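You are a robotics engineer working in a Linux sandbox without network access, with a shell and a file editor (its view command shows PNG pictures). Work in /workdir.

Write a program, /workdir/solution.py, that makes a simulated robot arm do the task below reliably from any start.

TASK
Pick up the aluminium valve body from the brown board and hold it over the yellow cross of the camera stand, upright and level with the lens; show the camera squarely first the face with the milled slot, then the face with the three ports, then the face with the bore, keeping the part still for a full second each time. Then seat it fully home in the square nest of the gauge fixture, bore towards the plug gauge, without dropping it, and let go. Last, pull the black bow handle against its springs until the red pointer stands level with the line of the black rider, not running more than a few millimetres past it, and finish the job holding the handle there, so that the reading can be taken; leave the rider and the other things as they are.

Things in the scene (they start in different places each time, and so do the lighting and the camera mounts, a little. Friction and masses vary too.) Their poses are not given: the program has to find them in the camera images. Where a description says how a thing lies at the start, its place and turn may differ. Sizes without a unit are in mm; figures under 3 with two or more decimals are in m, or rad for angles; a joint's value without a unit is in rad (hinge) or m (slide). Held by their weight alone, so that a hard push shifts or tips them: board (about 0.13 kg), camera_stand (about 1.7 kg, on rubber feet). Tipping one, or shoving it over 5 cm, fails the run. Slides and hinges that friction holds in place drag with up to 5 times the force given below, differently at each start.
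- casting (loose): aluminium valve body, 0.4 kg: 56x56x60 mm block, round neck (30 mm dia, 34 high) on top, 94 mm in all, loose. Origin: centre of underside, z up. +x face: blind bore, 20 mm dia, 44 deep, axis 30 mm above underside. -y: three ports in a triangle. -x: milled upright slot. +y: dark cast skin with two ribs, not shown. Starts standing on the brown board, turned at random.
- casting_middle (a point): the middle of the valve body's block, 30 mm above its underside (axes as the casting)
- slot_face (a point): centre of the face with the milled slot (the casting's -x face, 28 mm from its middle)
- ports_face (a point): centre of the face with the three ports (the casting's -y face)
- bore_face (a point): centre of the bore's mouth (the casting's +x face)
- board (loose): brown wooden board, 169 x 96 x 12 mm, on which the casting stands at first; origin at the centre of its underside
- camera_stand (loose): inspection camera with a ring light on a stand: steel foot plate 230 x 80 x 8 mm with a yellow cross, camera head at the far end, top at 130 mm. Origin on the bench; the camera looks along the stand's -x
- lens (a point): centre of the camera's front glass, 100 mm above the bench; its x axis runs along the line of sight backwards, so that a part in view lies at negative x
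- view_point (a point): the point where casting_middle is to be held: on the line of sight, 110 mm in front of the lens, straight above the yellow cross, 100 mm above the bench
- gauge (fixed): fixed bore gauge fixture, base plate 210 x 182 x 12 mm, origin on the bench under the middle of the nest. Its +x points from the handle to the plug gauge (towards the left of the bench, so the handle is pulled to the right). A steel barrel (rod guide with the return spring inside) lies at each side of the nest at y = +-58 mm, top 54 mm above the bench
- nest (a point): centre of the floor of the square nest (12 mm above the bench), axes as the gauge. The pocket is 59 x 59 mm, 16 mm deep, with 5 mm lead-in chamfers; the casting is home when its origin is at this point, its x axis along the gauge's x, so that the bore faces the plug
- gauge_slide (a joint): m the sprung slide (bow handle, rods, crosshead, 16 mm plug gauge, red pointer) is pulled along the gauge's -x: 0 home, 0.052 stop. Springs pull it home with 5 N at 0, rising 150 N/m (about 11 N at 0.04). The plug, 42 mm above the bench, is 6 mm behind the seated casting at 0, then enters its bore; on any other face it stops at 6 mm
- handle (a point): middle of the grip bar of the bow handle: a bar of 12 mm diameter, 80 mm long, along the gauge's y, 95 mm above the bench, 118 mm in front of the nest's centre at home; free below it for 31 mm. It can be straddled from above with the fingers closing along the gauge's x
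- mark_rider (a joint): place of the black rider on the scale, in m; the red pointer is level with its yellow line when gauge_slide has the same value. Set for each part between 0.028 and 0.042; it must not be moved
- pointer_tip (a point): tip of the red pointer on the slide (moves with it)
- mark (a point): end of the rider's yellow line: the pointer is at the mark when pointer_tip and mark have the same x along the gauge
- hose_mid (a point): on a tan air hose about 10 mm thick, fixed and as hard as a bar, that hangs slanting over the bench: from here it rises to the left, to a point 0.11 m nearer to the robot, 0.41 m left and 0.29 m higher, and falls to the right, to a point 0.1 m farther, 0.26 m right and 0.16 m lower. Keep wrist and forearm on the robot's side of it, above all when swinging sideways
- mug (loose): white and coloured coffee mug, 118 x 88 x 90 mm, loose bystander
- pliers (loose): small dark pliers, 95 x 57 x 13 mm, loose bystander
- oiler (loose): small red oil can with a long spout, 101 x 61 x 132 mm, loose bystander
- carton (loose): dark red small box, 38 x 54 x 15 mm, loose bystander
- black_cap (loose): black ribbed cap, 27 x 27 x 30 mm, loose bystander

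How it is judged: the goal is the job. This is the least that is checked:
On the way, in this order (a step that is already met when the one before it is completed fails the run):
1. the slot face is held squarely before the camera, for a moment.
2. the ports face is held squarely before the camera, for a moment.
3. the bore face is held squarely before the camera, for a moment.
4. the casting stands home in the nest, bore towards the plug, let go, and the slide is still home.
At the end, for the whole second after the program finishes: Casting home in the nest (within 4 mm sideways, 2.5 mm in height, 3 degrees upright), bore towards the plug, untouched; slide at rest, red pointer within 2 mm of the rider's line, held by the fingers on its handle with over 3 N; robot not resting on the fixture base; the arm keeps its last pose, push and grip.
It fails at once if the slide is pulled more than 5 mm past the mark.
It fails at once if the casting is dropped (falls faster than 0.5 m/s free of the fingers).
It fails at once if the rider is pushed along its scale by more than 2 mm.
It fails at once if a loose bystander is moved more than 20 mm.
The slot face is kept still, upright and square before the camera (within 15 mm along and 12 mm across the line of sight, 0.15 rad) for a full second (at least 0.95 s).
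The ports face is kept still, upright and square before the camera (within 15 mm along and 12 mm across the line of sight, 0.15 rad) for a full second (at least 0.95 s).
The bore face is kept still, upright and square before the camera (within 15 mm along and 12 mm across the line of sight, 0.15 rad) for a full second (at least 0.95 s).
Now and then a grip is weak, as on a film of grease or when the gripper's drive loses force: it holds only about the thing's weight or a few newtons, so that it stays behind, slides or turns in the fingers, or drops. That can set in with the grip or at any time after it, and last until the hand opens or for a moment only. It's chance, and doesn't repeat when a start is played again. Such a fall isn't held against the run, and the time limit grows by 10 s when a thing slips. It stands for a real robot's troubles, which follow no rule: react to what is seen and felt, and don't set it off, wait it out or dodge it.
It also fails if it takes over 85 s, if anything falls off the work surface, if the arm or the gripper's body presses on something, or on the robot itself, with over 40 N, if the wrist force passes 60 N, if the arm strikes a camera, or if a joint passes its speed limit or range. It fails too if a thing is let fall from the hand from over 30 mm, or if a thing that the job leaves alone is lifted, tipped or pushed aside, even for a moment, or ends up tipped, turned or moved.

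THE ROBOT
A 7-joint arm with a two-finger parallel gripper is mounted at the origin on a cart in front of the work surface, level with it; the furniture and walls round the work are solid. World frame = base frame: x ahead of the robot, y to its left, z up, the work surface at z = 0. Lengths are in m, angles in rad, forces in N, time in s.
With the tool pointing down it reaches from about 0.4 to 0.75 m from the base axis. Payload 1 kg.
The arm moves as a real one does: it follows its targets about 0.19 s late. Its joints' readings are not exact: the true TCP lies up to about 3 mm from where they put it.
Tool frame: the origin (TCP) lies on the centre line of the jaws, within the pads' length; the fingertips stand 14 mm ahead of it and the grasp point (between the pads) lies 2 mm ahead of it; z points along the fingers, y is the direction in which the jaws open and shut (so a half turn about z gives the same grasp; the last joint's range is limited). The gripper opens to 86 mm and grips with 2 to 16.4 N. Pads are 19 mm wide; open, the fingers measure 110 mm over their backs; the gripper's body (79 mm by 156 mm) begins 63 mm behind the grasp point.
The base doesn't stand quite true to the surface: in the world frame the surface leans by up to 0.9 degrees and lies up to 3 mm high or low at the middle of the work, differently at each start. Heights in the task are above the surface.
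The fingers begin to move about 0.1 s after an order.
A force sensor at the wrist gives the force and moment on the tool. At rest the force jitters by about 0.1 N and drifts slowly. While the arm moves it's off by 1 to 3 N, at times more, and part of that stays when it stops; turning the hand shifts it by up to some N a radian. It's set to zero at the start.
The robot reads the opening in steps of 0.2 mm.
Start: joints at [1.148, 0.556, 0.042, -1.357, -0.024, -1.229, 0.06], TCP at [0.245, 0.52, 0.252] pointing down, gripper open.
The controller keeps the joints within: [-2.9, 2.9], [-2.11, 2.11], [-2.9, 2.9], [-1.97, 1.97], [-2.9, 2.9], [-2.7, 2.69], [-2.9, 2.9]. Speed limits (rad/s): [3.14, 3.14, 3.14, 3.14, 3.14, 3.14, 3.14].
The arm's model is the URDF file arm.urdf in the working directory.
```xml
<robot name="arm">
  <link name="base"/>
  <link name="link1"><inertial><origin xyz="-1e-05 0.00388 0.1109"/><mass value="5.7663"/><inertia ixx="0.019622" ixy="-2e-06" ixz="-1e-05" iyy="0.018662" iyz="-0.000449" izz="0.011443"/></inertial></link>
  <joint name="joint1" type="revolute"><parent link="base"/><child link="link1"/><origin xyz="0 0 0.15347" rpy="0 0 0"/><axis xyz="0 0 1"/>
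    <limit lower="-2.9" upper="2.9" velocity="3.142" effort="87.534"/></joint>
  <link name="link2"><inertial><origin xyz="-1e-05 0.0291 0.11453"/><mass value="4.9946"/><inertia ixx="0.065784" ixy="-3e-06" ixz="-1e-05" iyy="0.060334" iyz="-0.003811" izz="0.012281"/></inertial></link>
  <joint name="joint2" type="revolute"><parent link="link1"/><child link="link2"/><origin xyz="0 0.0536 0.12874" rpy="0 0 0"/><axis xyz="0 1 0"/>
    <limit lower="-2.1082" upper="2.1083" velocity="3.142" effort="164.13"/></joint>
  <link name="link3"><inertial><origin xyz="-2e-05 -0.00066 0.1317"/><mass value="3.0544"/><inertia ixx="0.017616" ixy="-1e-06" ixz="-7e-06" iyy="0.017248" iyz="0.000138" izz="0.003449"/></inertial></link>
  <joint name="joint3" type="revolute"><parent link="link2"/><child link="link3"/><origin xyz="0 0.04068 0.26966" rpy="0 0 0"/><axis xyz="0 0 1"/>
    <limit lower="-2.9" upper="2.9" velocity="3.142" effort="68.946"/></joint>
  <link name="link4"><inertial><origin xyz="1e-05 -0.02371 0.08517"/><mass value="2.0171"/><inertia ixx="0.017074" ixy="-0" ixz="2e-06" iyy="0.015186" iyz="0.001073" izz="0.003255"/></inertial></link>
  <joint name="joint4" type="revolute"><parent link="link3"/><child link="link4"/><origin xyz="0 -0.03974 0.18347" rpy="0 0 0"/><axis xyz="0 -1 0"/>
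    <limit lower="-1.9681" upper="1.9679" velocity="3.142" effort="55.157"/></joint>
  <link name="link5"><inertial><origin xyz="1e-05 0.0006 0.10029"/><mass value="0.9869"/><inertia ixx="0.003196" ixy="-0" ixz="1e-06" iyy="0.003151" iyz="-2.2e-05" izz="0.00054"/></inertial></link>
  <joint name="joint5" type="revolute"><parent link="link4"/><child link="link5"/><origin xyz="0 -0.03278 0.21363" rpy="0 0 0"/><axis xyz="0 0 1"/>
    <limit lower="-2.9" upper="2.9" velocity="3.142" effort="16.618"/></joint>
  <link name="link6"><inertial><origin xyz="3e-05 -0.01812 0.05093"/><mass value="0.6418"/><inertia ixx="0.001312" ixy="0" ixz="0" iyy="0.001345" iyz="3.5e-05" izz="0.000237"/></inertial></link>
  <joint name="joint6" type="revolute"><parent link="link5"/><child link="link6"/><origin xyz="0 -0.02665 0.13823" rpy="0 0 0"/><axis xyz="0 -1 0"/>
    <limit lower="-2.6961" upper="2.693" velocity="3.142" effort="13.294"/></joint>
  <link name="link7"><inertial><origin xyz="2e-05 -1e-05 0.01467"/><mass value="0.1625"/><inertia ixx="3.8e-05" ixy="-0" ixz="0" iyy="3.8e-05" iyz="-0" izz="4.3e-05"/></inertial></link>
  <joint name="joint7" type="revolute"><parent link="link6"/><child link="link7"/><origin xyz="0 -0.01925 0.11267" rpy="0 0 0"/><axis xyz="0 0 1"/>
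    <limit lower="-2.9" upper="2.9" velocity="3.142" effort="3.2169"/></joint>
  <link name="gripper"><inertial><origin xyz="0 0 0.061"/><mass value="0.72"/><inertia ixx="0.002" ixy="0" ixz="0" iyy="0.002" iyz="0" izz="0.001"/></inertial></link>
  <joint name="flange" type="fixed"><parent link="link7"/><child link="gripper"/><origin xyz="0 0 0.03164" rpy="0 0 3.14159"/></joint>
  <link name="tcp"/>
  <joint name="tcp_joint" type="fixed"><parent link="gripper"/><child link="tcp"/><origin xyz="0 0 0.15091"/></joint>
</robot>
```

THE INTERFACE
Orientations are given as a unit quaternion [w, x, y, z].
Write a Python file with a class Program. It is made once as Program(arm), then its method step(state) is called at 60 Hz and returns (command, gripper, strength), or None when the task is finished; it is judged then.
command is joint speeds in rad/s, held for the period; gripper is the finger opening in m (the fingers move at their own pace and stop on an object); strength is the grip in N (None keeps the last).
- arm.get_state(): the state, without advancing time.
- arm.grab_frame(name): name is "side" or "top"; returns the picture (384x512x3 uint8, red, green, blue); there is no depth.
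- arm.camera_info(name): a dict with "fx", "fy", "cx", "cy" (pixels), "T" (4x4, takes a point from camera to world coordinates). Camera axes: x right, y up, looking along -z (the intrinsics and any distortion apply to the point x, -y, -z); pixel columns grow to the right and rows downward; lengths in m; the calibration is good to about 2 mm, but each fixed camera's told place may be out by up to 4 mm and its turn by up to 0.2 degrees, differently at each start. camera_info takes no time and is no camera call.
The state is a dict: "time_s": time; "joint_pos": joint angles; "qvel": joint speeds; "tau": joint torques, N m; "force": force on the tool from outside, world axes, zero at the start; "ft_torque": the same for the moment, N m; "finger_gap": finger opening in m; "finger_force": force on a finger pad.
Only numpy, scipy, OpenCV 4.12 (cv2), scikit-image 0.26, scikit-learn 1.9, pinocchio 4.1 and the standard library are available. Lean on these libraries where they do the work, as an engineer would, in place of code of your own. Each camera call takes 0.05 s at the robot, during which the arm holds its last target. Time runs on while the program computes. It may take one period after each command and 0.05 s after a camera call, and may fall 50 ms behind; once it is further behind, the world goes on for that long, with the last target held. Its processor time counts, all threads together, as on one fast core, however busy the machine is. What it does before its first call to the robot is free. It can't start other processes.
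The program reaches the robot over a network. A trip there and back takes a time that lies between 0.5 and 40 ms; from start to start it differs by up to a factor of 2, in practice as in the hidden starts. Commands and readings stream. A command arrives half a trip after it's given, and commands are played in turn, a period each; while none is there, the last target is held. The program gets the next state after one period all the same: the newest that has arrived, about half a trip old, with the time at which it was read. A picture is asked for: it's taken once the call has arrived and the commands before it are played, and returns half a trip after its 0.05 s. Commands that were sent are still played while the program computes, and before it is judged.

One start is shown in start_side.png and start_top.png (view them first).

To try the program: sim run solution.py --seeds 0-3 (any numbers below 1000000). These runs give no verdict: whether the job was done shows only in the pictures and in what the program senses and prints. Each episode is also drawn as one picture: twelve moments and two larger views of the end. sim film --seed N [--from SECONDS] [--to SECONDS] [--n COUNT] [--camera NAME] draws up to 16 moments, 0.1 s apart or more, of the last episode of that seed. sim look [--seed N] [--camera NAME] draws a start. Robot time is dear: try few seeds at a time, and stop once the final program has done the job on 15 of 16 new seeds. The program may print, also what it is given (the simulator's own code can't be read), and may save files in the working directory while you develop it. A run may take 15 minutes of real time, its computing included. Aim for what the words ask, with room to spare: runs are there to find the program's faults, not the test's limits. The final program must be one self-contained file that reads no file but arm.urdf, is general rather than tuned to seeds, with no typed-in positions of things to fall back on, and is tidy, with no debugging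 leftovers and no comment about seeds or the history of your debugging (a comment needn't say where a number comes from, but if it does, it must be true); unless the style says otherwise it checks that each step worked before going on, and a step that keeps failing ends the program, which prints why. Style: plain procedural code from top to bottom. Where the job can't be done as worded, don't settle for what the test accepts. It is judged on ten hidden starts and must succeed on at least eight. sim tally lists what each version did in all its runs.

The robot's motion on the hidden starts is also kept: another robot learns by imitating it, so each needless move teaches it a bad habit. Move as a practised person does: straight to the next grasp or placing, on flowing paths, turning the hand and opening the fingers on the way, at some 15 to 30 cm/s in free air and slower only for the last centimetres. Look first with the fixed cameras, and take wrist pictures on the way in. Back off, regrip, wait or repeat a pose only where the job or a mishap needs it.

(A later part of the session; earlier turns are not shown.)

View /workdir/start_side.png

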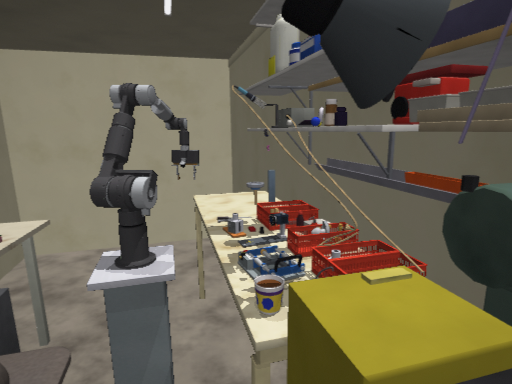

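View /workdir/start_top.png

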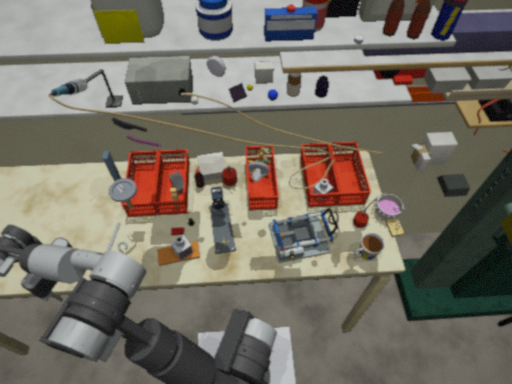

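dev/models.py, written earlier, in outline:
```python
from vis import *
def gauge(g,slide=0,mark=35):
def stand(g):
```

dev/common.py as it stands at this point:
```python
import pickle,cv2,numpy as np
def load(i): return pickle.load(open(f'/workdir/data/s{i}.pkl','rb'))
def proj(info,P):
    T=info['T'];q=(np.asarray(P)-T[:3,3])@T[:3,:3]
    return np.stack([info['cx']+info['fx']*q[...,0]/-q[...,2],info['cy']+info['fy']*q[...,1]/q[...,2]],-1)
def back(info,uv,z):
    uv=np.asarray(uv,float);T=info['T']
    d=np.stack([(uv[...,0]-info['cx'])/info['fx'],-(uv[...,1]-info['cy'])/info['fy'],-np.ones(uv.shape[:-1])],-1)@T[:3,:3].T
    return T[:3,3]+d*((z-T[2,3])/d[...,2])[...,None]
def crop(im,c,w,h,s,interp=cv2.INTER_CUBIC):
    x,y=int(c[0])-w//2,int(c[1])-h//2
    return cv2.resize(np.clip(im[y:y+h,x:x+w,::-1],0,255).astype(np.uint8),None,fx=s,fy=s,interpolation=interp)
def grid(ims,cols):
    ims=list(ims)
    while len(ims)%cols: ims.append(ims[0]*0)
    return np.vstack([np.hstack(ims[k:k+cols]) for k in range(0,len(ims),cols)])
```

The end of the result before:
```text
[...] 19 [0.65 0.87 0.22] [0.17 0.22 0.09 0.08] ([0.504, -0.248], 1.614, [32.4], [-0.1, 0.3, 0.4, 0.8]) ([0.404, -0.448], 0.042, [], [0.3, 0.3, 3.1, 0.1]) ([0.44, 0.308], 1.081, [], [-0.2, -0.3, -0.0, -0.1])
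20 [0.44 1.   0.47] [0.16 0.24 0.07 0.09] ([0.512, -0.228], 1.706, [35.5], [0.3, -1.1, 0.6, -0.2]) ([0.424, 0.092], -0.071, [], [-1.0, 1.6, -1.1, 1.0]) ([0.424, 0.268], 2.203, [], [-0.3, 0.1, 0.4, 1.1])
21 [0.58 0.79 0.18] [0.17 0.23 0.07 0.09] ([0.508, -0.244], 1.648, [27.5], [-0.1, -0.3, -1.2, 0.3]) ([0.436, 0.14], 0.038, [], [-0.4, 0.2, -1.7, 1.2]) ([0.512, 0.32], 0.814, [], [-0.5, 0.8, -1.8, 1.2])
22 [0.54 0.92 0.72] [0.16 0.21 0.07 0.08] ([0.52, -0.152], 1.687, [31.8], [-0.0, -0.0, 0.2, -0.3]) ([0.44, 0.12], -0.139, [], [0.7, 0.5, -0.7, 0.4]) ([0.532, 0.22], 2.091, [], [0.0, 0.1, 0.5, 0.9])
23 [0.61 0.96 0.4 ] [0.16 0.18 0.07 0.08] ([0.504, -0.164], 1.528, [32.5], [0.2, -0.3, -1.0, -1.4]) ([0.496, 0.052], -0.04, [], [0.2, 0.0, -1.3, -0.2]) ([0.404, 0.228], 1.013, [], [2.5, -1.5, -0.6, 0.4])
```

```bash
cd /workdir && cat > dev/geo.py <<'E'
from models import *
from multiprocessing import Pool
import sys
def one(a):
    V,mk,g,keys,T,ex,sh=a
    T,ex,sh,costs=fit(V,lambda *e:mk(g,*e),T,ex,sh,softs=(.8,.5,.4,.4),ss=4)
    M=mk(g,*ex);ex=np.array(ex)
    var=[(M,turned(T,[0,0,.02]))]+[(mk(g,*(ex+e)),T) for e in np.eye(len(ex))]+[(mk(dict(g,**{k:g[k]+.8}),*ex),T) for k in keys]
    n=len(V);m=2*n+len(var);H=np.zeros((m,m));b=np.zeros(m)
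    for i,(name,cam,im) in enumerate(V):
        c=shifted(cam,sh[i]);h,bb,cost=linearise(name,c,im,window(c,M,T,5),M,T,var,.5,4)
        ix=[2*i,2*i+1]+list(range(2*n,m));H[np.ix_(ix,ix)]+=h;b[ix]+=bb
    p=m-len(keys);K=np.linalg.solve(H[:p,:p]+1e-3*np.eye(p),H[:p,p:])
    return H[p:,p:]-H[p:,:p]@K,b[p:]-K.T@b[:p],(T,ex,sh,costs)
def optimise(Vs,mk,g,poses,iters,fixed=()):
    keys=[k for k in g if k not in fixed];g=dict(g)
    with Pool(4) as P:
        for it in range(iters):
            r=P.map(one,[(V,mk,g,keys,*p[:3]) for V,p in zip(Vs,poses)])
            H=sum(x[0] for x in r);b=sum(x[1] for x in r);poses=[x[2] for x in r]
            x=np.clip(np.linalg.solve(H+np.eye(len(keys))*.4*len(Vs)/24,b)*.8*1.3,-2,2)
            for k,v in zip(keys,x): g[k]=round(float(g[k]+v),2)
            print(it,np.mean([p[3] for p in poses],0).round(4),np.abs(x).max().round(2),flush=True)
    print({k:round(v,1) for k,v in g.items()});return g,poses
def mkg(g,m): return gauge(g,0,m)
if __name__=='__main__':
    res=pickle.load(open('data/poses.pkl','rb'));Vs=[views(load(i)) for i in range(24)]
    g,poses=optimise(Vs,mkg,G,[r[0] for r in res],14)
    pickle.dump((g,poses),open('data/gauge.pkl','wb'));print(np.round([p[1][0] for p in poses],1))
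    cv2.imwrite('/tmp/g.png',grid(sum([compare(Vs[i],mkg(g,*poses[i][1]),poses[i][0],poses[i][2],8,(500,1900)) for i in(2,11)],[]),1))
E
export OMP_NUM_THREADS=1 OPENBLAS_NUM_THREADS=1; time python3 dev/geo.py
```

View /tmp/g.png

```text
0 [5.8143 6.4335] 2.0
1 [5.631  6.3179] 2.0
2 [5.5399 6.2579] 2.0
3 [5.4833 6.2102] 2.0
4 [5.451  6.1716] 1.64
5 [5.3999 6.1372] 1.05
6 [5.3906 6.1365] 0.75
7 [5.3605 6.1381] 0.53
8 [5.3475 6.1373] 0.43
9 [5.3449 6.1495] 0.57
10 [5.3272 6.1523] 0.93
11 [5.329  6.1644] 0.51
12 [5.3134 6.1648] 0.35
13 [5.3223 6.1798] 0.53
{'px0': -89.9, 'px1': 118.6, 'py0': -80.5, 'py1': 96.5, 'nw': 45.5, 'nh': 28.5, 'cx0': 93.7, 'cx1': 107.3, 'cy': 67.6, 'cz0': 32.1, 'cz1': 55.5, 'hx0': -104.4, 'hx1': -93.2, 'hy': 67.7, 'hz0': 29.2, 'hz1': 55.4, 'postx': 36.0, 'postw': 6.5, 'posty': 8.8, 'postz': 55.2, 'br': 13.4, 'bl': 49.2, 'rr': 8.8, 'colx': 83.8, 'colr': 13.6, 'plx': 32.4, 'sx0': 23.3, 'sx1': 116.3, 'sy0': 72.3, 'sy1': 95.7, 'sz': 52.7, 'wy0': 71.6, 'wy1': 85.5, 'ptx': 100.3, 'ptw': 4.2, 'pty0': 62.4, 'pty1': 78.6, 'ptz0': 53.0, 'ptz1': 62.7, 'rw': 7.0, 'ry0': 85.5, 'ry1': 100.2, 'rz0': 34.6, 'rz1': 63.7, 'kr': 4.6, 'kz': 47.9, 'ky': 109.0, 'by': 47.1, 'bx': -100.3, 'bz': 56.6, 'bar': 42.9, 'lw': 2.3}
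[29.8 40.8 32.  40.5 41.4 35.8 29.  32.3 42.6 31.8 30.7 35.7 36.7 34.8
 30.4 34.7 35.5 37.4 39.5 34.7 38.4 30.8 34.6 35. ]

real	0m47.691s
user	2m57.535s
sys	0m1.604s
```

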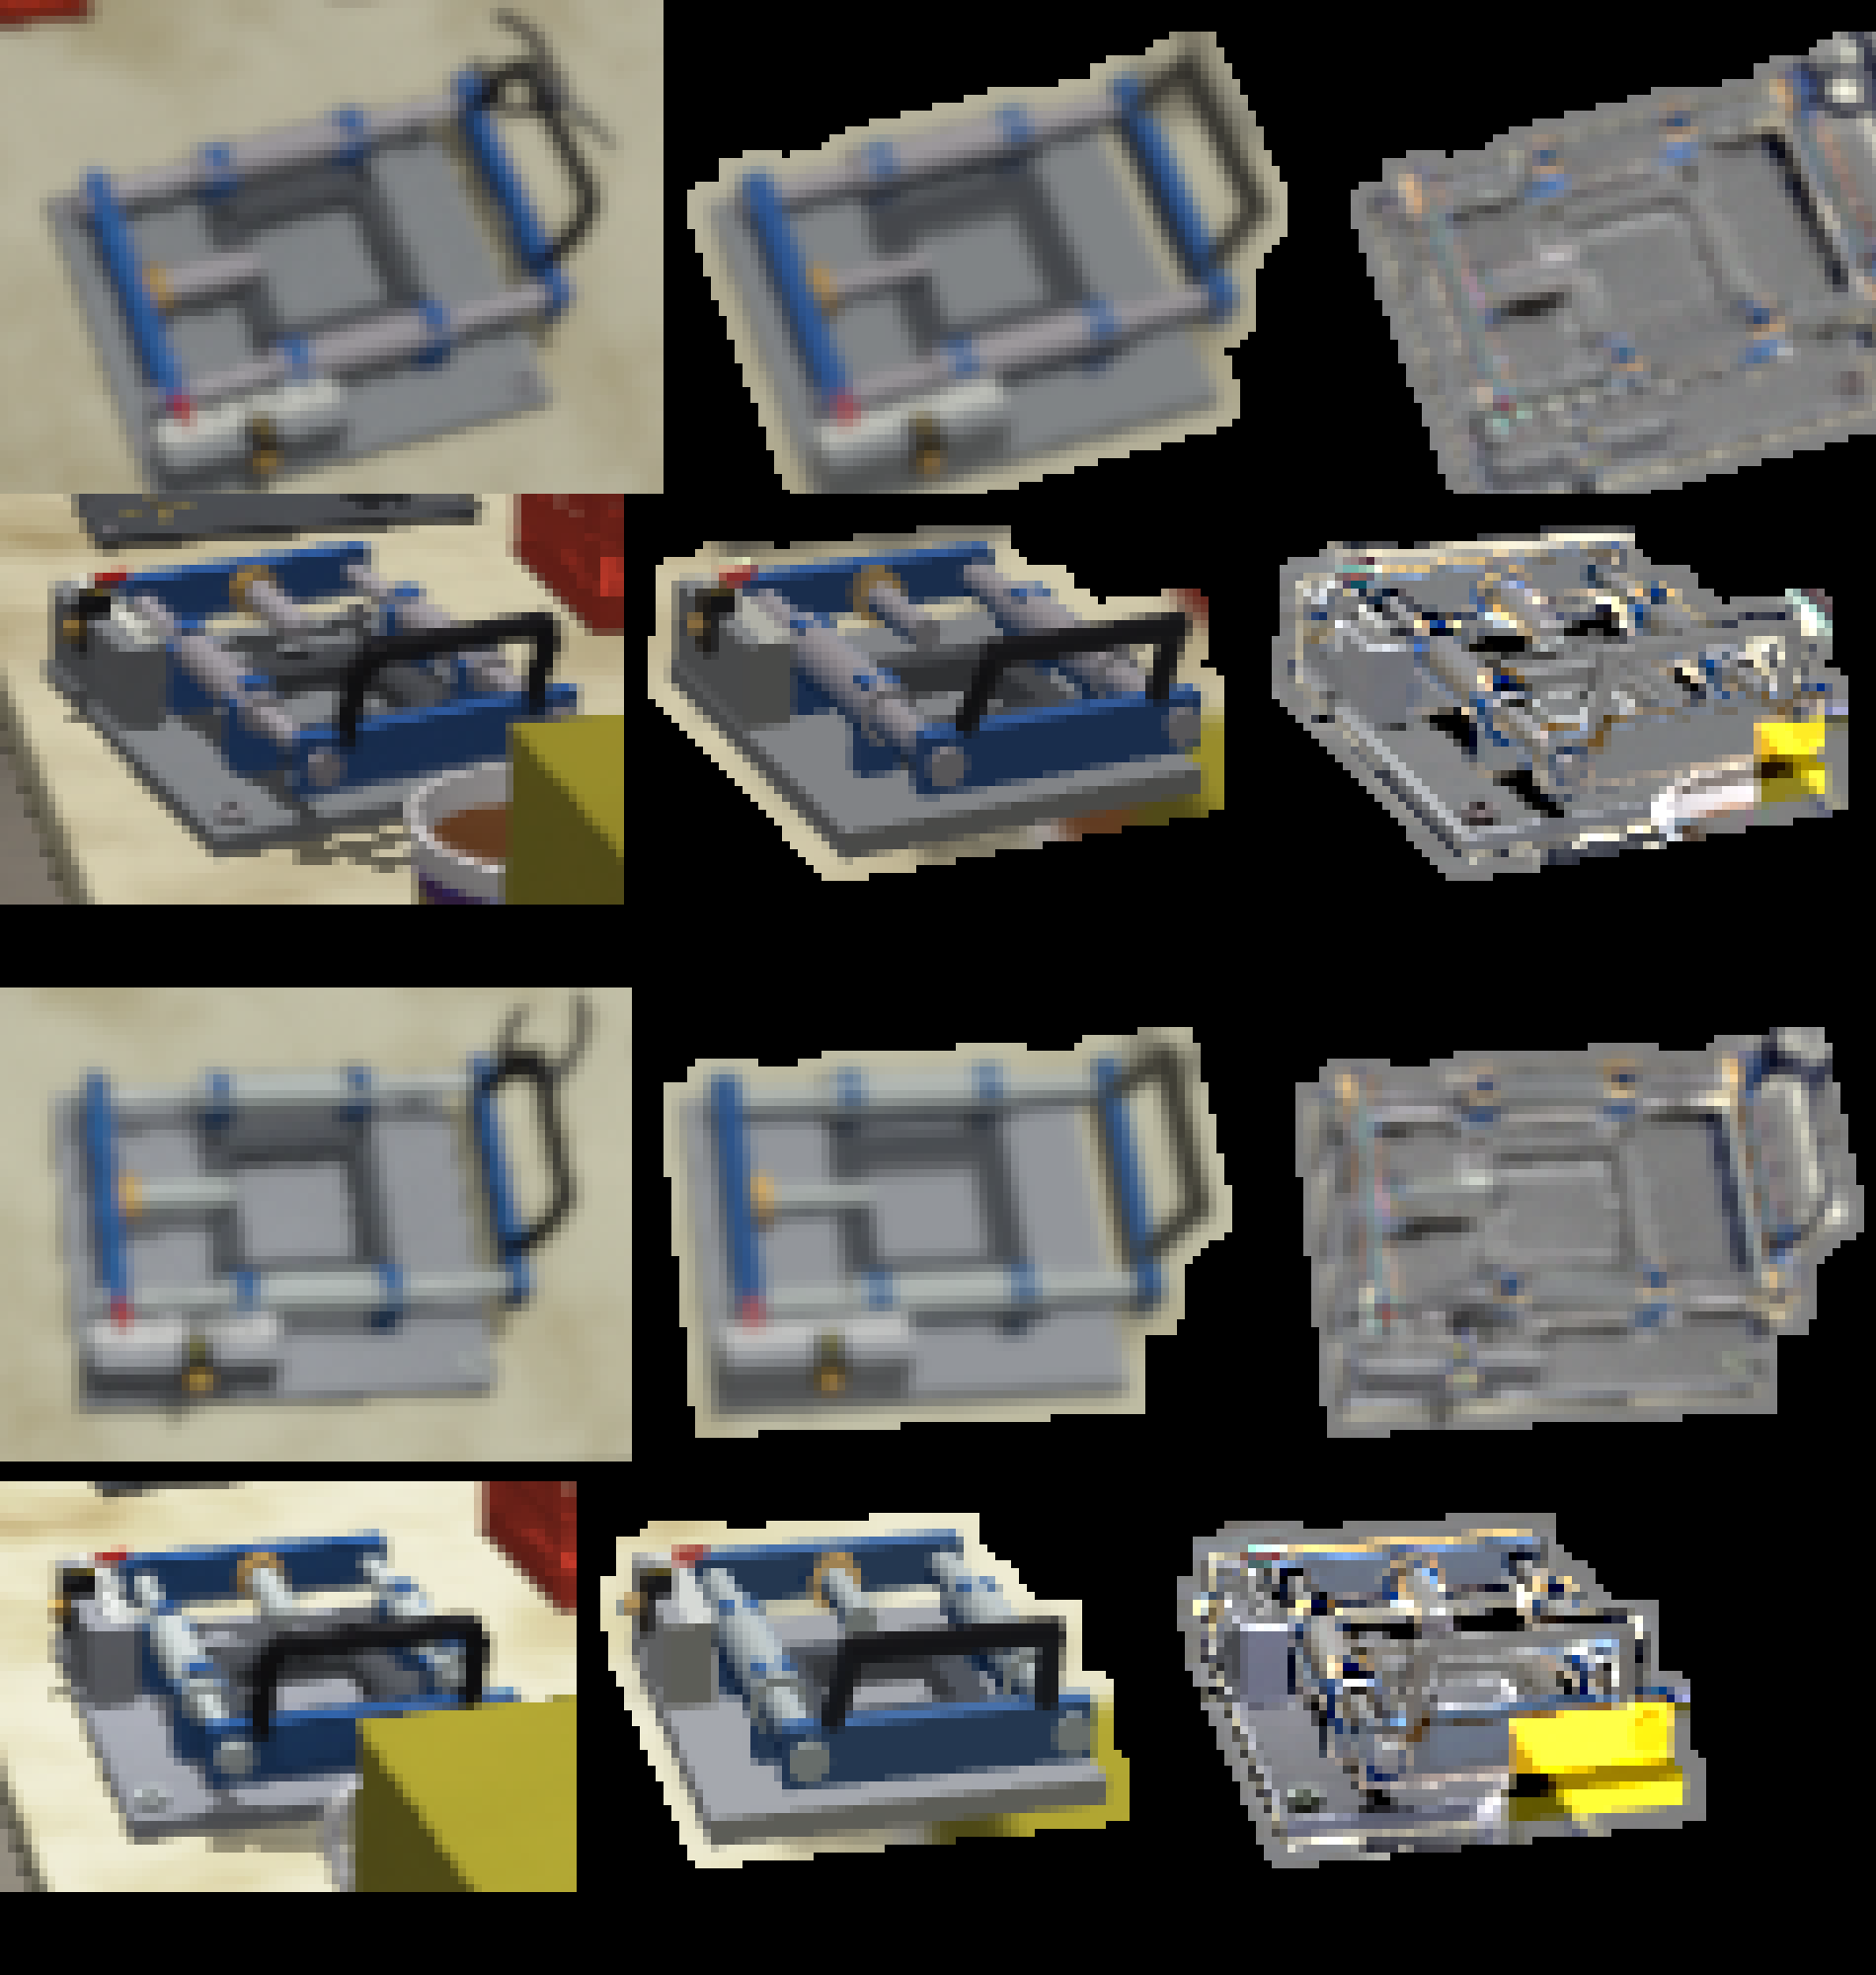

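```bash
cd /workdir && cat > dev/kin.py <<'E'
import pinocchio as pin, numpy as np
m=pin.buildModelFromUrdf('/workdir/arm.urdf');dat=m.createData();F=m.getFrameId('tcp')
def fk(q): pin.framesForwardKinematics(m,dat,q);return dat.oMf[F].homogeneous.copy()
def down(p,yaw):
    T=np.eye(4);c,s=np.cos(yaw),np.sin(yaw);T[:3,:3]=[[c,s,0],[s,-c,0],[0,0,-1]];T[:3,3]=p;return T
def ik(T,q,q3,n=30):
    q=q.copy();q[2]=q3;ix=[0,1,3,4,5,6]
    for i in range(n):
        A=fk(q);e=np.r_[T[:3,3]-A[:3,3],pin.log3(T[:3,:3]@A[:3,:3].T)]
        J=pin.computeFrameJacobian(m,dat,q,F,pin.LOCAL_WORLD_ALIGNED)[:,ix]
        d=np.linalg.solve(J.T@J+1e-6*np.eye(6),J.T@e);q[ix]+=d*min(1,.4/np.abs(d).max())
    return q
def caps(q):
    fk(q);P=lambda j,p:dat.oMi[j].act(np.array(p,float))
    return [(P(3,(0,0,-.2)),P(3,(0,0,.15)),.055),(P(4,(0,.11,0)),P(4,(0,-.09,0)),.05),(P(5,(0,0,-.2)),P(5,(0,0,.08)),.045),(P(6,(0,.065,0)),P(6,(0,-.05,0)),.04),(P(7,(0,0,-.1)),P(7,(0,0,.03)),.03)]
def segd(a,b,c,d):
    A=np.linspace(a,b,40);u=d-c;t=np.clip((A-c)@u/(u@u),0,1);return np.linalg.norm(A-c-t[:,None]*u,axis=1).min()
def clear(q,c,d): return min(segd(a,b,np.array(c),np.array(d))-r for a,b,r in caps(q))
HOSE=np.array([[.47,.39,.76],[.514,.382,.717],[.581,-.021,.499],[.654,-.346,.32]])
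def hose(q): return min(clear(q,a,b) for a,b in zip(HOSE,HOSE[1:]))
q0=np.array([1.148,0.556,0.042,-1.357,-0.024,-1.229,0.06])
if __name__=='__main__':
    print(fk(q0).round(3))
    cam=[-.216,0,1.355]
    for name,p,look in [('view',(.40,.08,.147),(.4,.08,.1)),('view',(.415,.05,.147),(.42,.05,.1)),('view',(.46,.08,.147),(.46,.08,.1)),('view',(.5,.03,.147),(.5,.03,.1)),('pick',(.40,.3,.09),(.4,.3,.05)),('pick',(.6,.17,.09),(.6,.17,.05)),('pick',(.6,.17,.15),(.6,.17,.05)),('nest',(.53,-.12,.09),(.53,-.12,.05)),('nest',(.53,-.12,.14),(.53,-.12,.05)),('nest',(.47,-.26,.09),(.47,-.26,.05)),
         ('pull',(.53,-.28,.095),(.44,-.06,.06)),('pull',(.5,-.42,.095),(.38,-.21,.06)),('pull',(.56,-.33,.095),(.42,-.13,.06))]:
        print(name,p)
        for q3 in(-1.2,-.9,-.6,-.3,0,.3,.6,.9,1.2):
            q=ik(down(p,0),ik(down(p,0),q0,0),q3);print('  ',q.round(2),'sight %.3f hose %.3f'%(clear(q,cam,look),hose(q)))
E
python3 dev/kin.py
```

```text
[[ 0.425  0.905  0.     0.245]
 [ 0.905 -0.425 -0.     0.52 ]
 [ 0.     0.    -1.     0.252]
 [ 0.     0.     0.     1.   ]]
view (0.4, 0.08, 0.147)
   [ 0.88  1.01 -1.2  -1.75  1.03 -1.17 -0.64] sight 0.059 hose 0.131
   [ 0.81  0.77 -0.9  -1.79  0.74 -0.95 -0.4 ] sight 0.059 hose 0.146
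   [ 0.67  0.6  -0.6  -1.85  0.44 -0.83 -0.15] sight 0.033 hose 0.156
   [ 0.48  0.47 -0.3  -1.93  0.19 -0.77  0.07] sight 0.006 hose 0.151
   [ 0.26  0.38  0.   -2.02 -0.   -0.74  0.26] sight 0.003 hose 0.146
   [ 0.02  0.33  0.3  -2.1  -0.14 -0.73  0.41] sight -0.003 hose 0.142
   [-0.22  0.3   0.6  -2.18 -0.25 -0.73  0.55] sight -0.032 hose 0.139
   [-0.45  0.29  0.9  -2.24 -0.33 -0.74  0.68] sight -0.048 hose 0.137
   [-0.66  0.3   1.2  -2.3  -0.41 -0.77  0.83] sight -0.018 hose 0.134
view (0.415, 0.05, 0.147)
   [ 0.79  1.02 -1.2  -1.72  1.04 -1.18 -0.71] sight 0.056 hose 0.109
   [ 0.73  0.79 -0.9  -1.76  0.74 -0.97 -0.48] sight 0.056 hose 0.123
   [ 0.59  0.61 -0.6  -1.82  0.45 -0.84 -0.23] sight 0.039 hose 0.137
   [ 0.4   0.49 -0.3  -1.9   0.2  -0.78 -0.01] sight 0.006 hose 0.137
   [ 0.18  0.4   0.   -1.99  0.   -0.75  0.18] sight 0.002 hose 0.132
   [-0.06  0.35  0.3  -2.07 -0.15 -0.74  0.34] sight 0.001 hose 0.128
   [-0.29  0.31  0.6  -2.15 -0.26 -0.75  0.48] sight -0.027 hose 0.125
   [-0.52  0.31  0.9  -2.22 -0.35 -0.76  0.61] sight -0.052 hose 0.122
   [-0.73  0.33  1.2  -2.27 -0.44 -0.79  0.76] sight -0.018 hose 0.119
view (0.46, 0.08, 0.147)
   [ 0.78  1.08 -1.2  -1.57  1.05 -1.24 -0.61] sight 0.065 hose 0.100
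   [ 0.73  0.87 -0.9  -1.61  0.76 -1.05 -0.4 ] sight 0.065 hose 0.107
   [ 0.6   0.7  -0.6  -1.68  0.47 -0.92 -0.18] sight 0.040 hose 0.106
   [ 0.43  0.57 -0.3  -1.76  0.21 -0.85  0.03] sight 0.005 hose 0.101
   [ 0.22  0.48  0.   -1.84  0.   -0.81  0.22] sight 0.002 hose 0.097
   [ 0.    0.43  0.3  -1.93 -0.17 -0.81  0.39] sight -0.006 hose 0.093
   [-0.23  0.4   0.6  -2.01 -0.31 -0.82  0.55] sight -0.043 hose 0.090
   [-0.45  0.41  0.9  -2.08 -0.43 -0.84  0.71] sight -0.030 hose 0.088
   [-0.65  0.45  1.2  -2.14 -0.55 -0.9   0.87] sight 0.008 hose 0.086
view (0.5, 0.03, 0.147)
   [ 0.63  1.12 -1.2  -1.47  1.06 -1.29 -0.68] sight 0.069 hose 0.061
   [ 0.58  0.92 -0.9  -1.51  0.77 -1.1  -0.49] sight 0.069 hose 0.066
   [ 0.47  0.75 -0.6  -1.57  0.49 -0.97 -0.29] sight 0.049 hose 0.067
   [ 0.3   0.63 -0.3  -1.65  0.22 -0.9  -0.08] sight 0.007 hose 0.063
   [ 0.11  0.54  0.   -1.74  0.   -0.86  0.11] sight 0.000 hose 0.058
   [-0.11  0.49  0.3  -1.83 -0.18 -0.86  0.28] sight -0.000 hose 0.054
   [-0.33  0.46  0.6  -1.91 -0.34 -0.87  0.44] sight -0.039 hose 0.051
   [-0.54  0.47  0.9  -1.98 -0.47 -0.91  0.61] sight -0.029 hose 0.049
   [-0.73  0.53  1.2  -2.04 -0.61 -0.98  0.78] sight 0.015 hose 0.047
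pick (0.4, 0.3, 0.09)
   [ 1.21  1.23 -1.2  -1.51  1.19 -1.24 -0.17] sight 0.060 hose 0.244
   [ 1.16  1.02 -0.9  -1.55  0.9  -1.03 -0.  ] sight 0.060 hose 0.241
   [ 1.04  0.85 -0.6  -1.61  0.59 -0.87  0.21] sight 0.032 hose 0.238
   [ 0.89  0.72 -0.3  -1.69  0.28 -0.77  0.45] sight 0.016 hose 0.236
   [ 0.69  0.63  0.   -1.79  0.   -0.72  0.69] sight -0.004 hose 0.234
   [ 0.48  0.58  0.3  -1.89 -0.25 -0.72  0.92] sight -0.050 hose 0.227
   [ 0.26  0.56  0.6  -1.97 -0.46 -0.74  1.13] sight -0.016 hose 0.213
   [ 0.05  0.59  0.9  -2.05 -0.64 -0.81  1.33] sight 0.027 hose 0.190
   [-0.14  0.67  1.2  -2.11 -0.81 -0.93  1.52] sight 0.059 hose 0.149
pick (0.6, 0.17, 0.09)
   [ 0.68  1.33 -1.2  -1.08  1.18 -1.37 -0.31] sight 0.074 hose 0.138
   [ 0.65  1.18 -0.9  -1.12  0.88 -1.21 -0.2 ] sight 0.074 hose 0.138
   [ 0.58  1.04 -0.6  -1.18  0.58 -1.09 -0.05] sight 0.033 hose 0.130
   [ 0.47  0.92 -0.3  -1.26  0.28 -1.01  0.13] sight -0.002 hose 0.114
   [ 0.31  0.83  0.   -1.35 -0.   -0.96  0.31] sight -0.005 hose 0.102
   [ 0.14  0.78  0.3  -1.45 -0.26 -0.95  0.51] sight -0.024 hose 0.092
   [-0.05  0.77  0.6  -1.54 -0.49 -0.98  0.7 ] sight -0.033 hose 0.086
   [-0.23  0.8   0.9  -1.62 -0.7  -1.06  0.87] sight 0.021 hose 0.081
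   [-0.39  0.9   1.2  -1.69 -0.9  -1.21  1.04] sight 0.074 hose 0.081
pick (0.6, 0.17, 0.15)
   [ 0.67  1.24 -1.2  -1.04  1.1  -1.44 -0.27] sight 0.106 hose 0.087
   [ 0.65  1.1  -0.9  -1.07  0.81 -1.3  -0.15] sight 0.073 hose 0.088
   [ 0.58  0.96 -0.6  -1.13  0.52 -1.19 -0.01] sight 0.022 hose 0.088
   [ 0.46  0.85 -0.3  -1.21  0.25 -1.12  0.15] sight -0.009 hose 0.079
   [ 0.31  0.76  0.   -1.3   0.   -1.08  0.31] sight -0.012 hose 0.071
   [ 0.14  0.71  0.3  -1.39 -0.22 -1.07  0.48] sight -0.022 hose 0.065
   [-0.04  0.69  0.6  -1.48 -0.42 -1.1   0.64] sight -0.038 hose 0.061
   [-0.23  0.72  0.9  -1.56 -0.6  -1.16  0.8 ] sight 0.005 hose 0.058
   [-0.39  0.8   1.2  -1.63 -0.77 -1.27  0.96] sight 0.061 hose 0.057
nest (0.53, -0.12, 0.09)
   [ 0.29  1.26 -1.2  -1.37  1.18 -1.29 -0.96] sight 0.066 hose 0.032
   [ 0.25  1.08 -0.9  -1.41  0.89 -1.09 -0.81] sight 0.066 hose 0.037
   [ 0.15  0.91 -0.6  -1.47  0.58 -0.94 -0.62] sight 0.066 hose 0.043
   [ 0.    0.79 -0.3  -1.55  0.28 -0.85 -0.4 ] sight 0.042 hose 0.049
   [-0.18  0.7   0.   -1.65 -0.   -0.8  -0.18] sight 0.022 hose 0.053
   [-0.38  0.64  0.3  -1.74 -0.25 -0.79  0.04] sight 0.021 hose 0.049
   [-0.59  0.63  0.6  -1.83 -0.47 -0.82  0.25] sight -0.027 hose 0.044
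   [-0.79  0.66  0.9  -1.91 -0.66 -0.9   0.44] sight -0.032 hose 0.039
   [-0.97  0.76  1.2  -1.97 -0.84 -1.03  0.63] sight 0.021 hose 0.035
nest (0.53, -0.12, 0.14)
   [ 0.29  1.18 -1.2  -1.34  1.09 -1.33 -0.91] sight 0.092 hose -0.009
   [ 0.25  0.99 -0.9  -1.37  0.8  -1.15 -0.75] sight 0.092 hose -0.003
   [ 0.15  0.83 -0.6  -1.44  0.51 -1.03 -0.56] sight 0.078 hose 0.005
   [ 0.    0.71 -0.3  -1.52  0.24 -0.95 -0.37] sight 0.030 hose 0.014
   [-0.18  0.62  0.   -1.61  0.   -0.91 -0.18] sight 0.010 hose 0.024
   [-0.38  0.57  0.3  -1.7  -0.2  -0.91  0.  ] sight 0.009 hose 0.031
   [-0.59  0.55  0.6  -1.78 -0.38 -0.93  0.17] sight -0.019 hose 0.033
   [-0.79  0.57  0.9  -1.86 -0.54 -0.98  0.34] sight -0.044 hose 0.028
   [-0.98  0.65  1.2  -1.92 -0.69 -1.07  0.52] sight 0.007 hose 0.023
nest (0.47, -0.26, 0.09)
   [ 0.02  1.26 -1.2  -1.39  1.18 -1.28 -1.26] sight 0.064 hose 0.037
   [-0.03  1.07 -0.9  -1.43  0.89 -1.08 -1.1 ] sight 0.064 hose 0.040
   [-0.13  0.9  -0.6  -1.49  0.58 -0.93 -0.91] sight 0.064 hose 0.047
   [-0.28  0.78 -0.3  -1.57  0.28 -0.84 -0.69] sight 0.054 hose 0.058
   [-0.46  0.69  0.   -1.67  0.   -0.79 -0.46] sight 0.019 hose 0.072
   [-0.66  0.63  0.3  -1.76 -0.25 -0.78 -0.24] sight 0.014 hose 0.089
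   [-0.88  0.62  0.6  -1.85 -0.47 -0.81 -0.03] sight -0.004 hose 0.105
   [-1.08  0.65  0.9  -1.93 -0.66 -0.88  0.16] sight -0.053 hose 0.120
   [-1.26  0.74  1.2  -1.99 -0.83 -1.02  0.35] sight 0.004 hose 0.117
pull (0.53, -0.28, 0.095)
   [-0.05  1.3  -1.2  -1.17  1.17 -1.35 -1.12] sight 0.072 hose -0.014
   [-0.08  1.14 -0.9  -1.21  0.88 -1.18 -0.99] sight 0.062 hose -0.012
   [-0.16  0.99 -0.6  -1.27  0.58 -1.05 -0.83] sight 0.041 hose -0.007
   [-0.29  0.87 -0.3  -1.35  0.28 -0.96 -0.64] sight 0.014 hose 0.003
   [-0.45  0.78  0.   -1.44  0.   -0.92 -0.45] sight -0.019 hose 0.016
   [-0.63  0.73  0.3  -1.54 -0.25 -0.91 -0.25] sight -0.053 hose 0.031
   [-0.83  0.72  0.6  -1.63 -0.48 -0.94 -0.06] sight -0.015 hose 0.046
   [-1.02  0.75  0.9  -1.71 -0.68 -1.02  0.13] sight 0.025 hose 0.061
   [-1.18  0.85  1.2  -1.77 -0.87 -1.16  0.3 ] sight 0.065 hose 0.068
pull (0.5, -0.42, 0.095)
   [-0.34  1.35 -1.2  -0.96  1.17 -1.41 -1.22] sight 0.111 hose 0.072
   [-0.36  1.21 -0.9  -1.    0.88 -1.27 -1.12] sight 0.105 hose 0.070
   [-0.42  1.08 -0.6  -1.05  0.58 -1.16 -0.99] sight 0.089 hose 0.070
   [-0.53  0.97 -0.3  -1.13  0.28 -1.08 -0.83] sight 0.066 hose 0.071
   [-0.66  0.88  0.   -1.22  0.   -1.03 -0.66] sight 0.035 hose 0.075
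   [-0.83  0.83  0.3  -1.32 -0.26 -1.03 -0.48] sight -0.001 hose 0.082
   [-1.    0.82  0.6  -1.42 -0.49 -1.06 -0.31] sight -0.040 hose 0.092
   [-1.18  0.85  0.9  -1.5  -0.71 -1.14 -0.14] sight -0.027 hose 0.103
   [-1.33  0.94  1.2  -1.57 -0.91 -1.27  0.01] sight 0.015 hose 0.115
pull (0.56, -0.33, 0.095)
   [-0.17  1.35 -1.2  -0.97  1.17 -1.4  -1.07] sight 0.092 hose -0.006
   [-0.19  1.21 -0.9  -1.01  0.88 -1.26 -0.96] sight 0.085 hose -0.009
   [-0.26  1.08 -0.6  -1.07  0.58 -1.15 -0.83] sight 0.069 hose -0.011
   [-0.36  0.96 -0.3  -1.14  0.28 -1.07 -0.67] sight 0.044 hose -0.010
   [-0.5   0.88  0.   -1.24  0.   -1.03 -0.5 ] sight 0.014 hose -0.004
   [-0.66  0.82  0.3  -1.34 -0.26 -1.02 -0.32] sight -0.022 hose 0.006
   [-0.84  0.81  0.6  -1.43 -0.49 -1.05 -0.14] sight -0.049 hose 0.019
   [-1.01  0.84  0.9  -1.52 -0.7  -1.13  0.03] sight -0.008 hose 0.032
   [-1.17  0.94  1.2  -1.58 -0.91 -1.27  0.18] sight 0.032 hose 0.045
```

```bash
cd /workdir && cat > dev/hose2.py <<'E'
from common import *
from scipy import ndimage,optimize,interpolate
D=[load(i) for i in range(24)]
d=D[1]
def tri(d,a,b):
    A=[];B=[]
    for c,p in(('top',a),('side',b)):
        o=d[c+'_info']['T'][:3,3];v=back(d[c+'_info'],np.array(p),0.)-o;v/=np.linalg.norm(v);P=np.eye(3)-np.outer(v,v);A.append(P);B.append(P@o)
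    return np.linalg.lstsq(np.vstack(A),np.hstack(B),rcond=None)[0]
t=lambda p:np.array(p)/4+[20,60]-.375
s=lambda p:(np.array(p)-[0,640])/4+[90,65]-.375
print('tip',tri(d,t((152,155)),s((555,752))),'bend',tri(d,t((1260,365)),s((1050,1295))),'box',tri(d,t((668,130)),s((772,862))))
# epipolar-plane angle along each image curve
top=t([(152,155),(190,182),(230,200),(330,213),(450,228),(700,268),(900,315),(1050,335),(1200,340),(1262,365)])
side=s([(555,760),(620,825),(700,915),(780,1010),(880,1100),(980,1190),(1040,1260),(1050,1300)])
def trace(im,pts):
    P=np.vstack([np.linspace(a,b,max(2,int(np.linalg.norm(a-b)/2)),endpoint=False) for a,b in zip(pts,pts[1:])])
    tg=np.gradient(P,axis=0);tg/=np.linalg.norm(tg,axis=1)[:,None];n=tg[:,::-1]*[1,-1]
    f=im[...,0]*0+im[...,1]*.5+im[...,0]*.5-im[...,2]
    o=np.arange(-2.5,2.51,.25);Q=P[:,None]+o[None,:,None]*n[:,None]
    v=ndimage.map_coordinates(f,[Q[...,1],Q[...,0]],order=1);v=np.clip(v-np.maximum(v[:,:1],v[:,-1:]),0,None)+1e-6
    return P+n*((v*o).sum(1)/v.sum(1))[:,None]
Ct=trace(np.mean(d['top'],0),top);Cs=trace(np.mean(d['side'],0),side)
Ct=ndimage.gaussian_filter1d(Ct,1.5,axis=0,mode='nearest');Cs=ndimage.gaussian_filter1d(Cs,1.5,axis=0,mode='nearest')
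ot,os_=d['top_info']['T'][:3,3],d['side_info']['T'][:3,3];b=(os_-ot)/np.linalg.norm(os_-ot)
e1=np.cross(b,[0,0,1]);e1/=np.linalg.norm(e1);e2=np.cross(b,e1)
def ang(c,C):
    i=d[c+'_info'];v=np.c_[(C[:,0]-i['cx'])/i['fx'],-(C[:,1]-i['cy'])/i['fy'],-np.ones(len(C))]@i['T'][:3,:3].T;return np.degrees(np.arctan2(v@e2,-v@e1))
print(np.c_[Ct,ang('top',Ct)][::5].round(2));print(np.c_[Cs,ang('side',Cs)][::4].round(2))
def dist(C,p):
    F=interpolate.interp1d(np.arange(len(C)),C,axis=0)(np.linspace(0,len(C)-1,3000));return np.linalg.norm(F[None]-p[:,None],axis=2).min(1)
O=np.array([[0,0,0],[-.11,.41,.29],[.1,-.26,-.16]])
for y in np.arange(-.2,.3,.03):
    best=min((optimize.least_squares(lambda x:np.r_[dist(Ct,proj(d['top_info'],O+[x[0],y,x[1]])),dist(Cs,proj(d['side_info'],O+[x[0],y,x[1]]))],[x0,.45+.6*y],diff_step=1e-3) for x0 in(.55,.65,.75)),key=lambda r:r.cost)
    print(round(y,2),best.x.round(3),best.fun.round(1))
E
python3 dev/hose2.py
```

```text
tip [0.51396827 0.41499516 0.74725096] bend [ 0.76218254 -0.38923569  0.18350119] box [0.71136176 0.14321774 0.58133977]
[[ 58.5   99.47  37.43]
 [ 67.   105.18  37.98]
 [ 77.17 109.24  38.28]
 [ 87.52 111.15  38.29]
 [ 97.96 112.25  38.19]
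 [108.17 113.24  38.08]
 [118.18 114.42  37.99]
 [128.13 116.06  37.97]
 [138.19 117.49  37.92]
 [148.29 118.98  37.87]
 [158.34 120.76  37.87]
 [168.4  122.55  37.87]
 [178.43 124.45  37.88]
 [188.46 126.38  37.91]
 [198.44 128.37  37.94]
 [208.5  130.46  37.99]
 [218.54 132.63  38.05]
 [228.57 134.86  38.13]
 [238.62 137.    38.19]
 [248.8  138.93  38.22]
 [259.16 140.67  38.2 ]
 [269.43 143.18  38.34]
 [280.1  142.45  37.84]
 [290.48 142.88  37.57]
 [300.89 143.52  37.31]
 [311.29 144.34  37.09]
 [321.57 145.46  36.92]
 [330.86 149.11  37.32]]
[[229.13  95.57  38.4 ]
 [234.07 100.76  38.35]
 [240.3  106.33  38.11]
 [245.99 112.33  38.07]
 [251.4  118.28  38.08]
 [256.74 124.27  38.11]
 [262.03 130.32  38.16]
 [267.17 136.64  38.28]
 [272.53 142.96  38.35]
 [277.88 149.27  38.42]
 [283.39 155.46  38.45]
 [289.29 161.37  38.36]
 [295.48 167.06  38.19]
 [301.73 172.68  38.01]
 [308.08 178.2   37.81]
 [314.4  183.75  37.63]
 [320.82 189.18  37.42]
 [327.2  194.67  37.23]
 [333.3  200.47  37.13]
 [339.08 206.59  37.13]
 [344.43 213.04  37.23]
 [349.33 219.81  37.42]
 [351.69 226.39  37.93]]
-0.2 [0.641 0.364] [ 5.3  1.8 21.7  1.9  1.8  8.7]
-0.17 [0.653 0.361] [ 4.7  1.3 13.5  2.1  1.5  6.3]
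-0.14 [0.659 0.364] [3.7 1.3 5.9 2.2 1.2 3.4]
-0.11 [0.65  0.381] [2.  1.  0.9 1.9 1.1 0.8]
-0.08 [0.656 0.387] [2.  1.9 0.8 1.5 1.2 0.4]
-0.05 [0.683 0.37 ] [2.3 2.6 0.9 1.8 0.9 0.5]
-0.02 [0.624 0.442] [2.7 2.  0.4 1.1 1.9 0.3]
0.01 [0.66  0.417] [2.4 0.8 0.8 0.6 1.9 0.1]
0.04 [0.704 0.384] [2.2 0.  2.1 0.7 1.3 0.1]
0.07 [0.753 0.344] [2.4 0.6 3.2 1.5 1.2 0.5]
0.1 [0.797 0.308] [2.7 1.7 5.  2.5 1.2 1.2]
0.13 [0.836 0.277] [2.9 3.4 6.  3.3 1.4 2.9]
0.16 [0.871 0.251] [3.2 6.4 4.7 3.9 1.4 5.4]
0.19 [0.902 0.227] [ 3.5 10.3  4.6  4.6  1.6  8.1]
0.22 [0.934 0.203] [ 3.8 14.1  4.3  5.3  1.7 11.2]
0.25 [0.967 0.179] [ 3.9 17.5  4.   5.9  1.8 14.3]
0.28 [1.    0.154] [ 4.  20.6  3.7  6.3  1.9 17.5]
```

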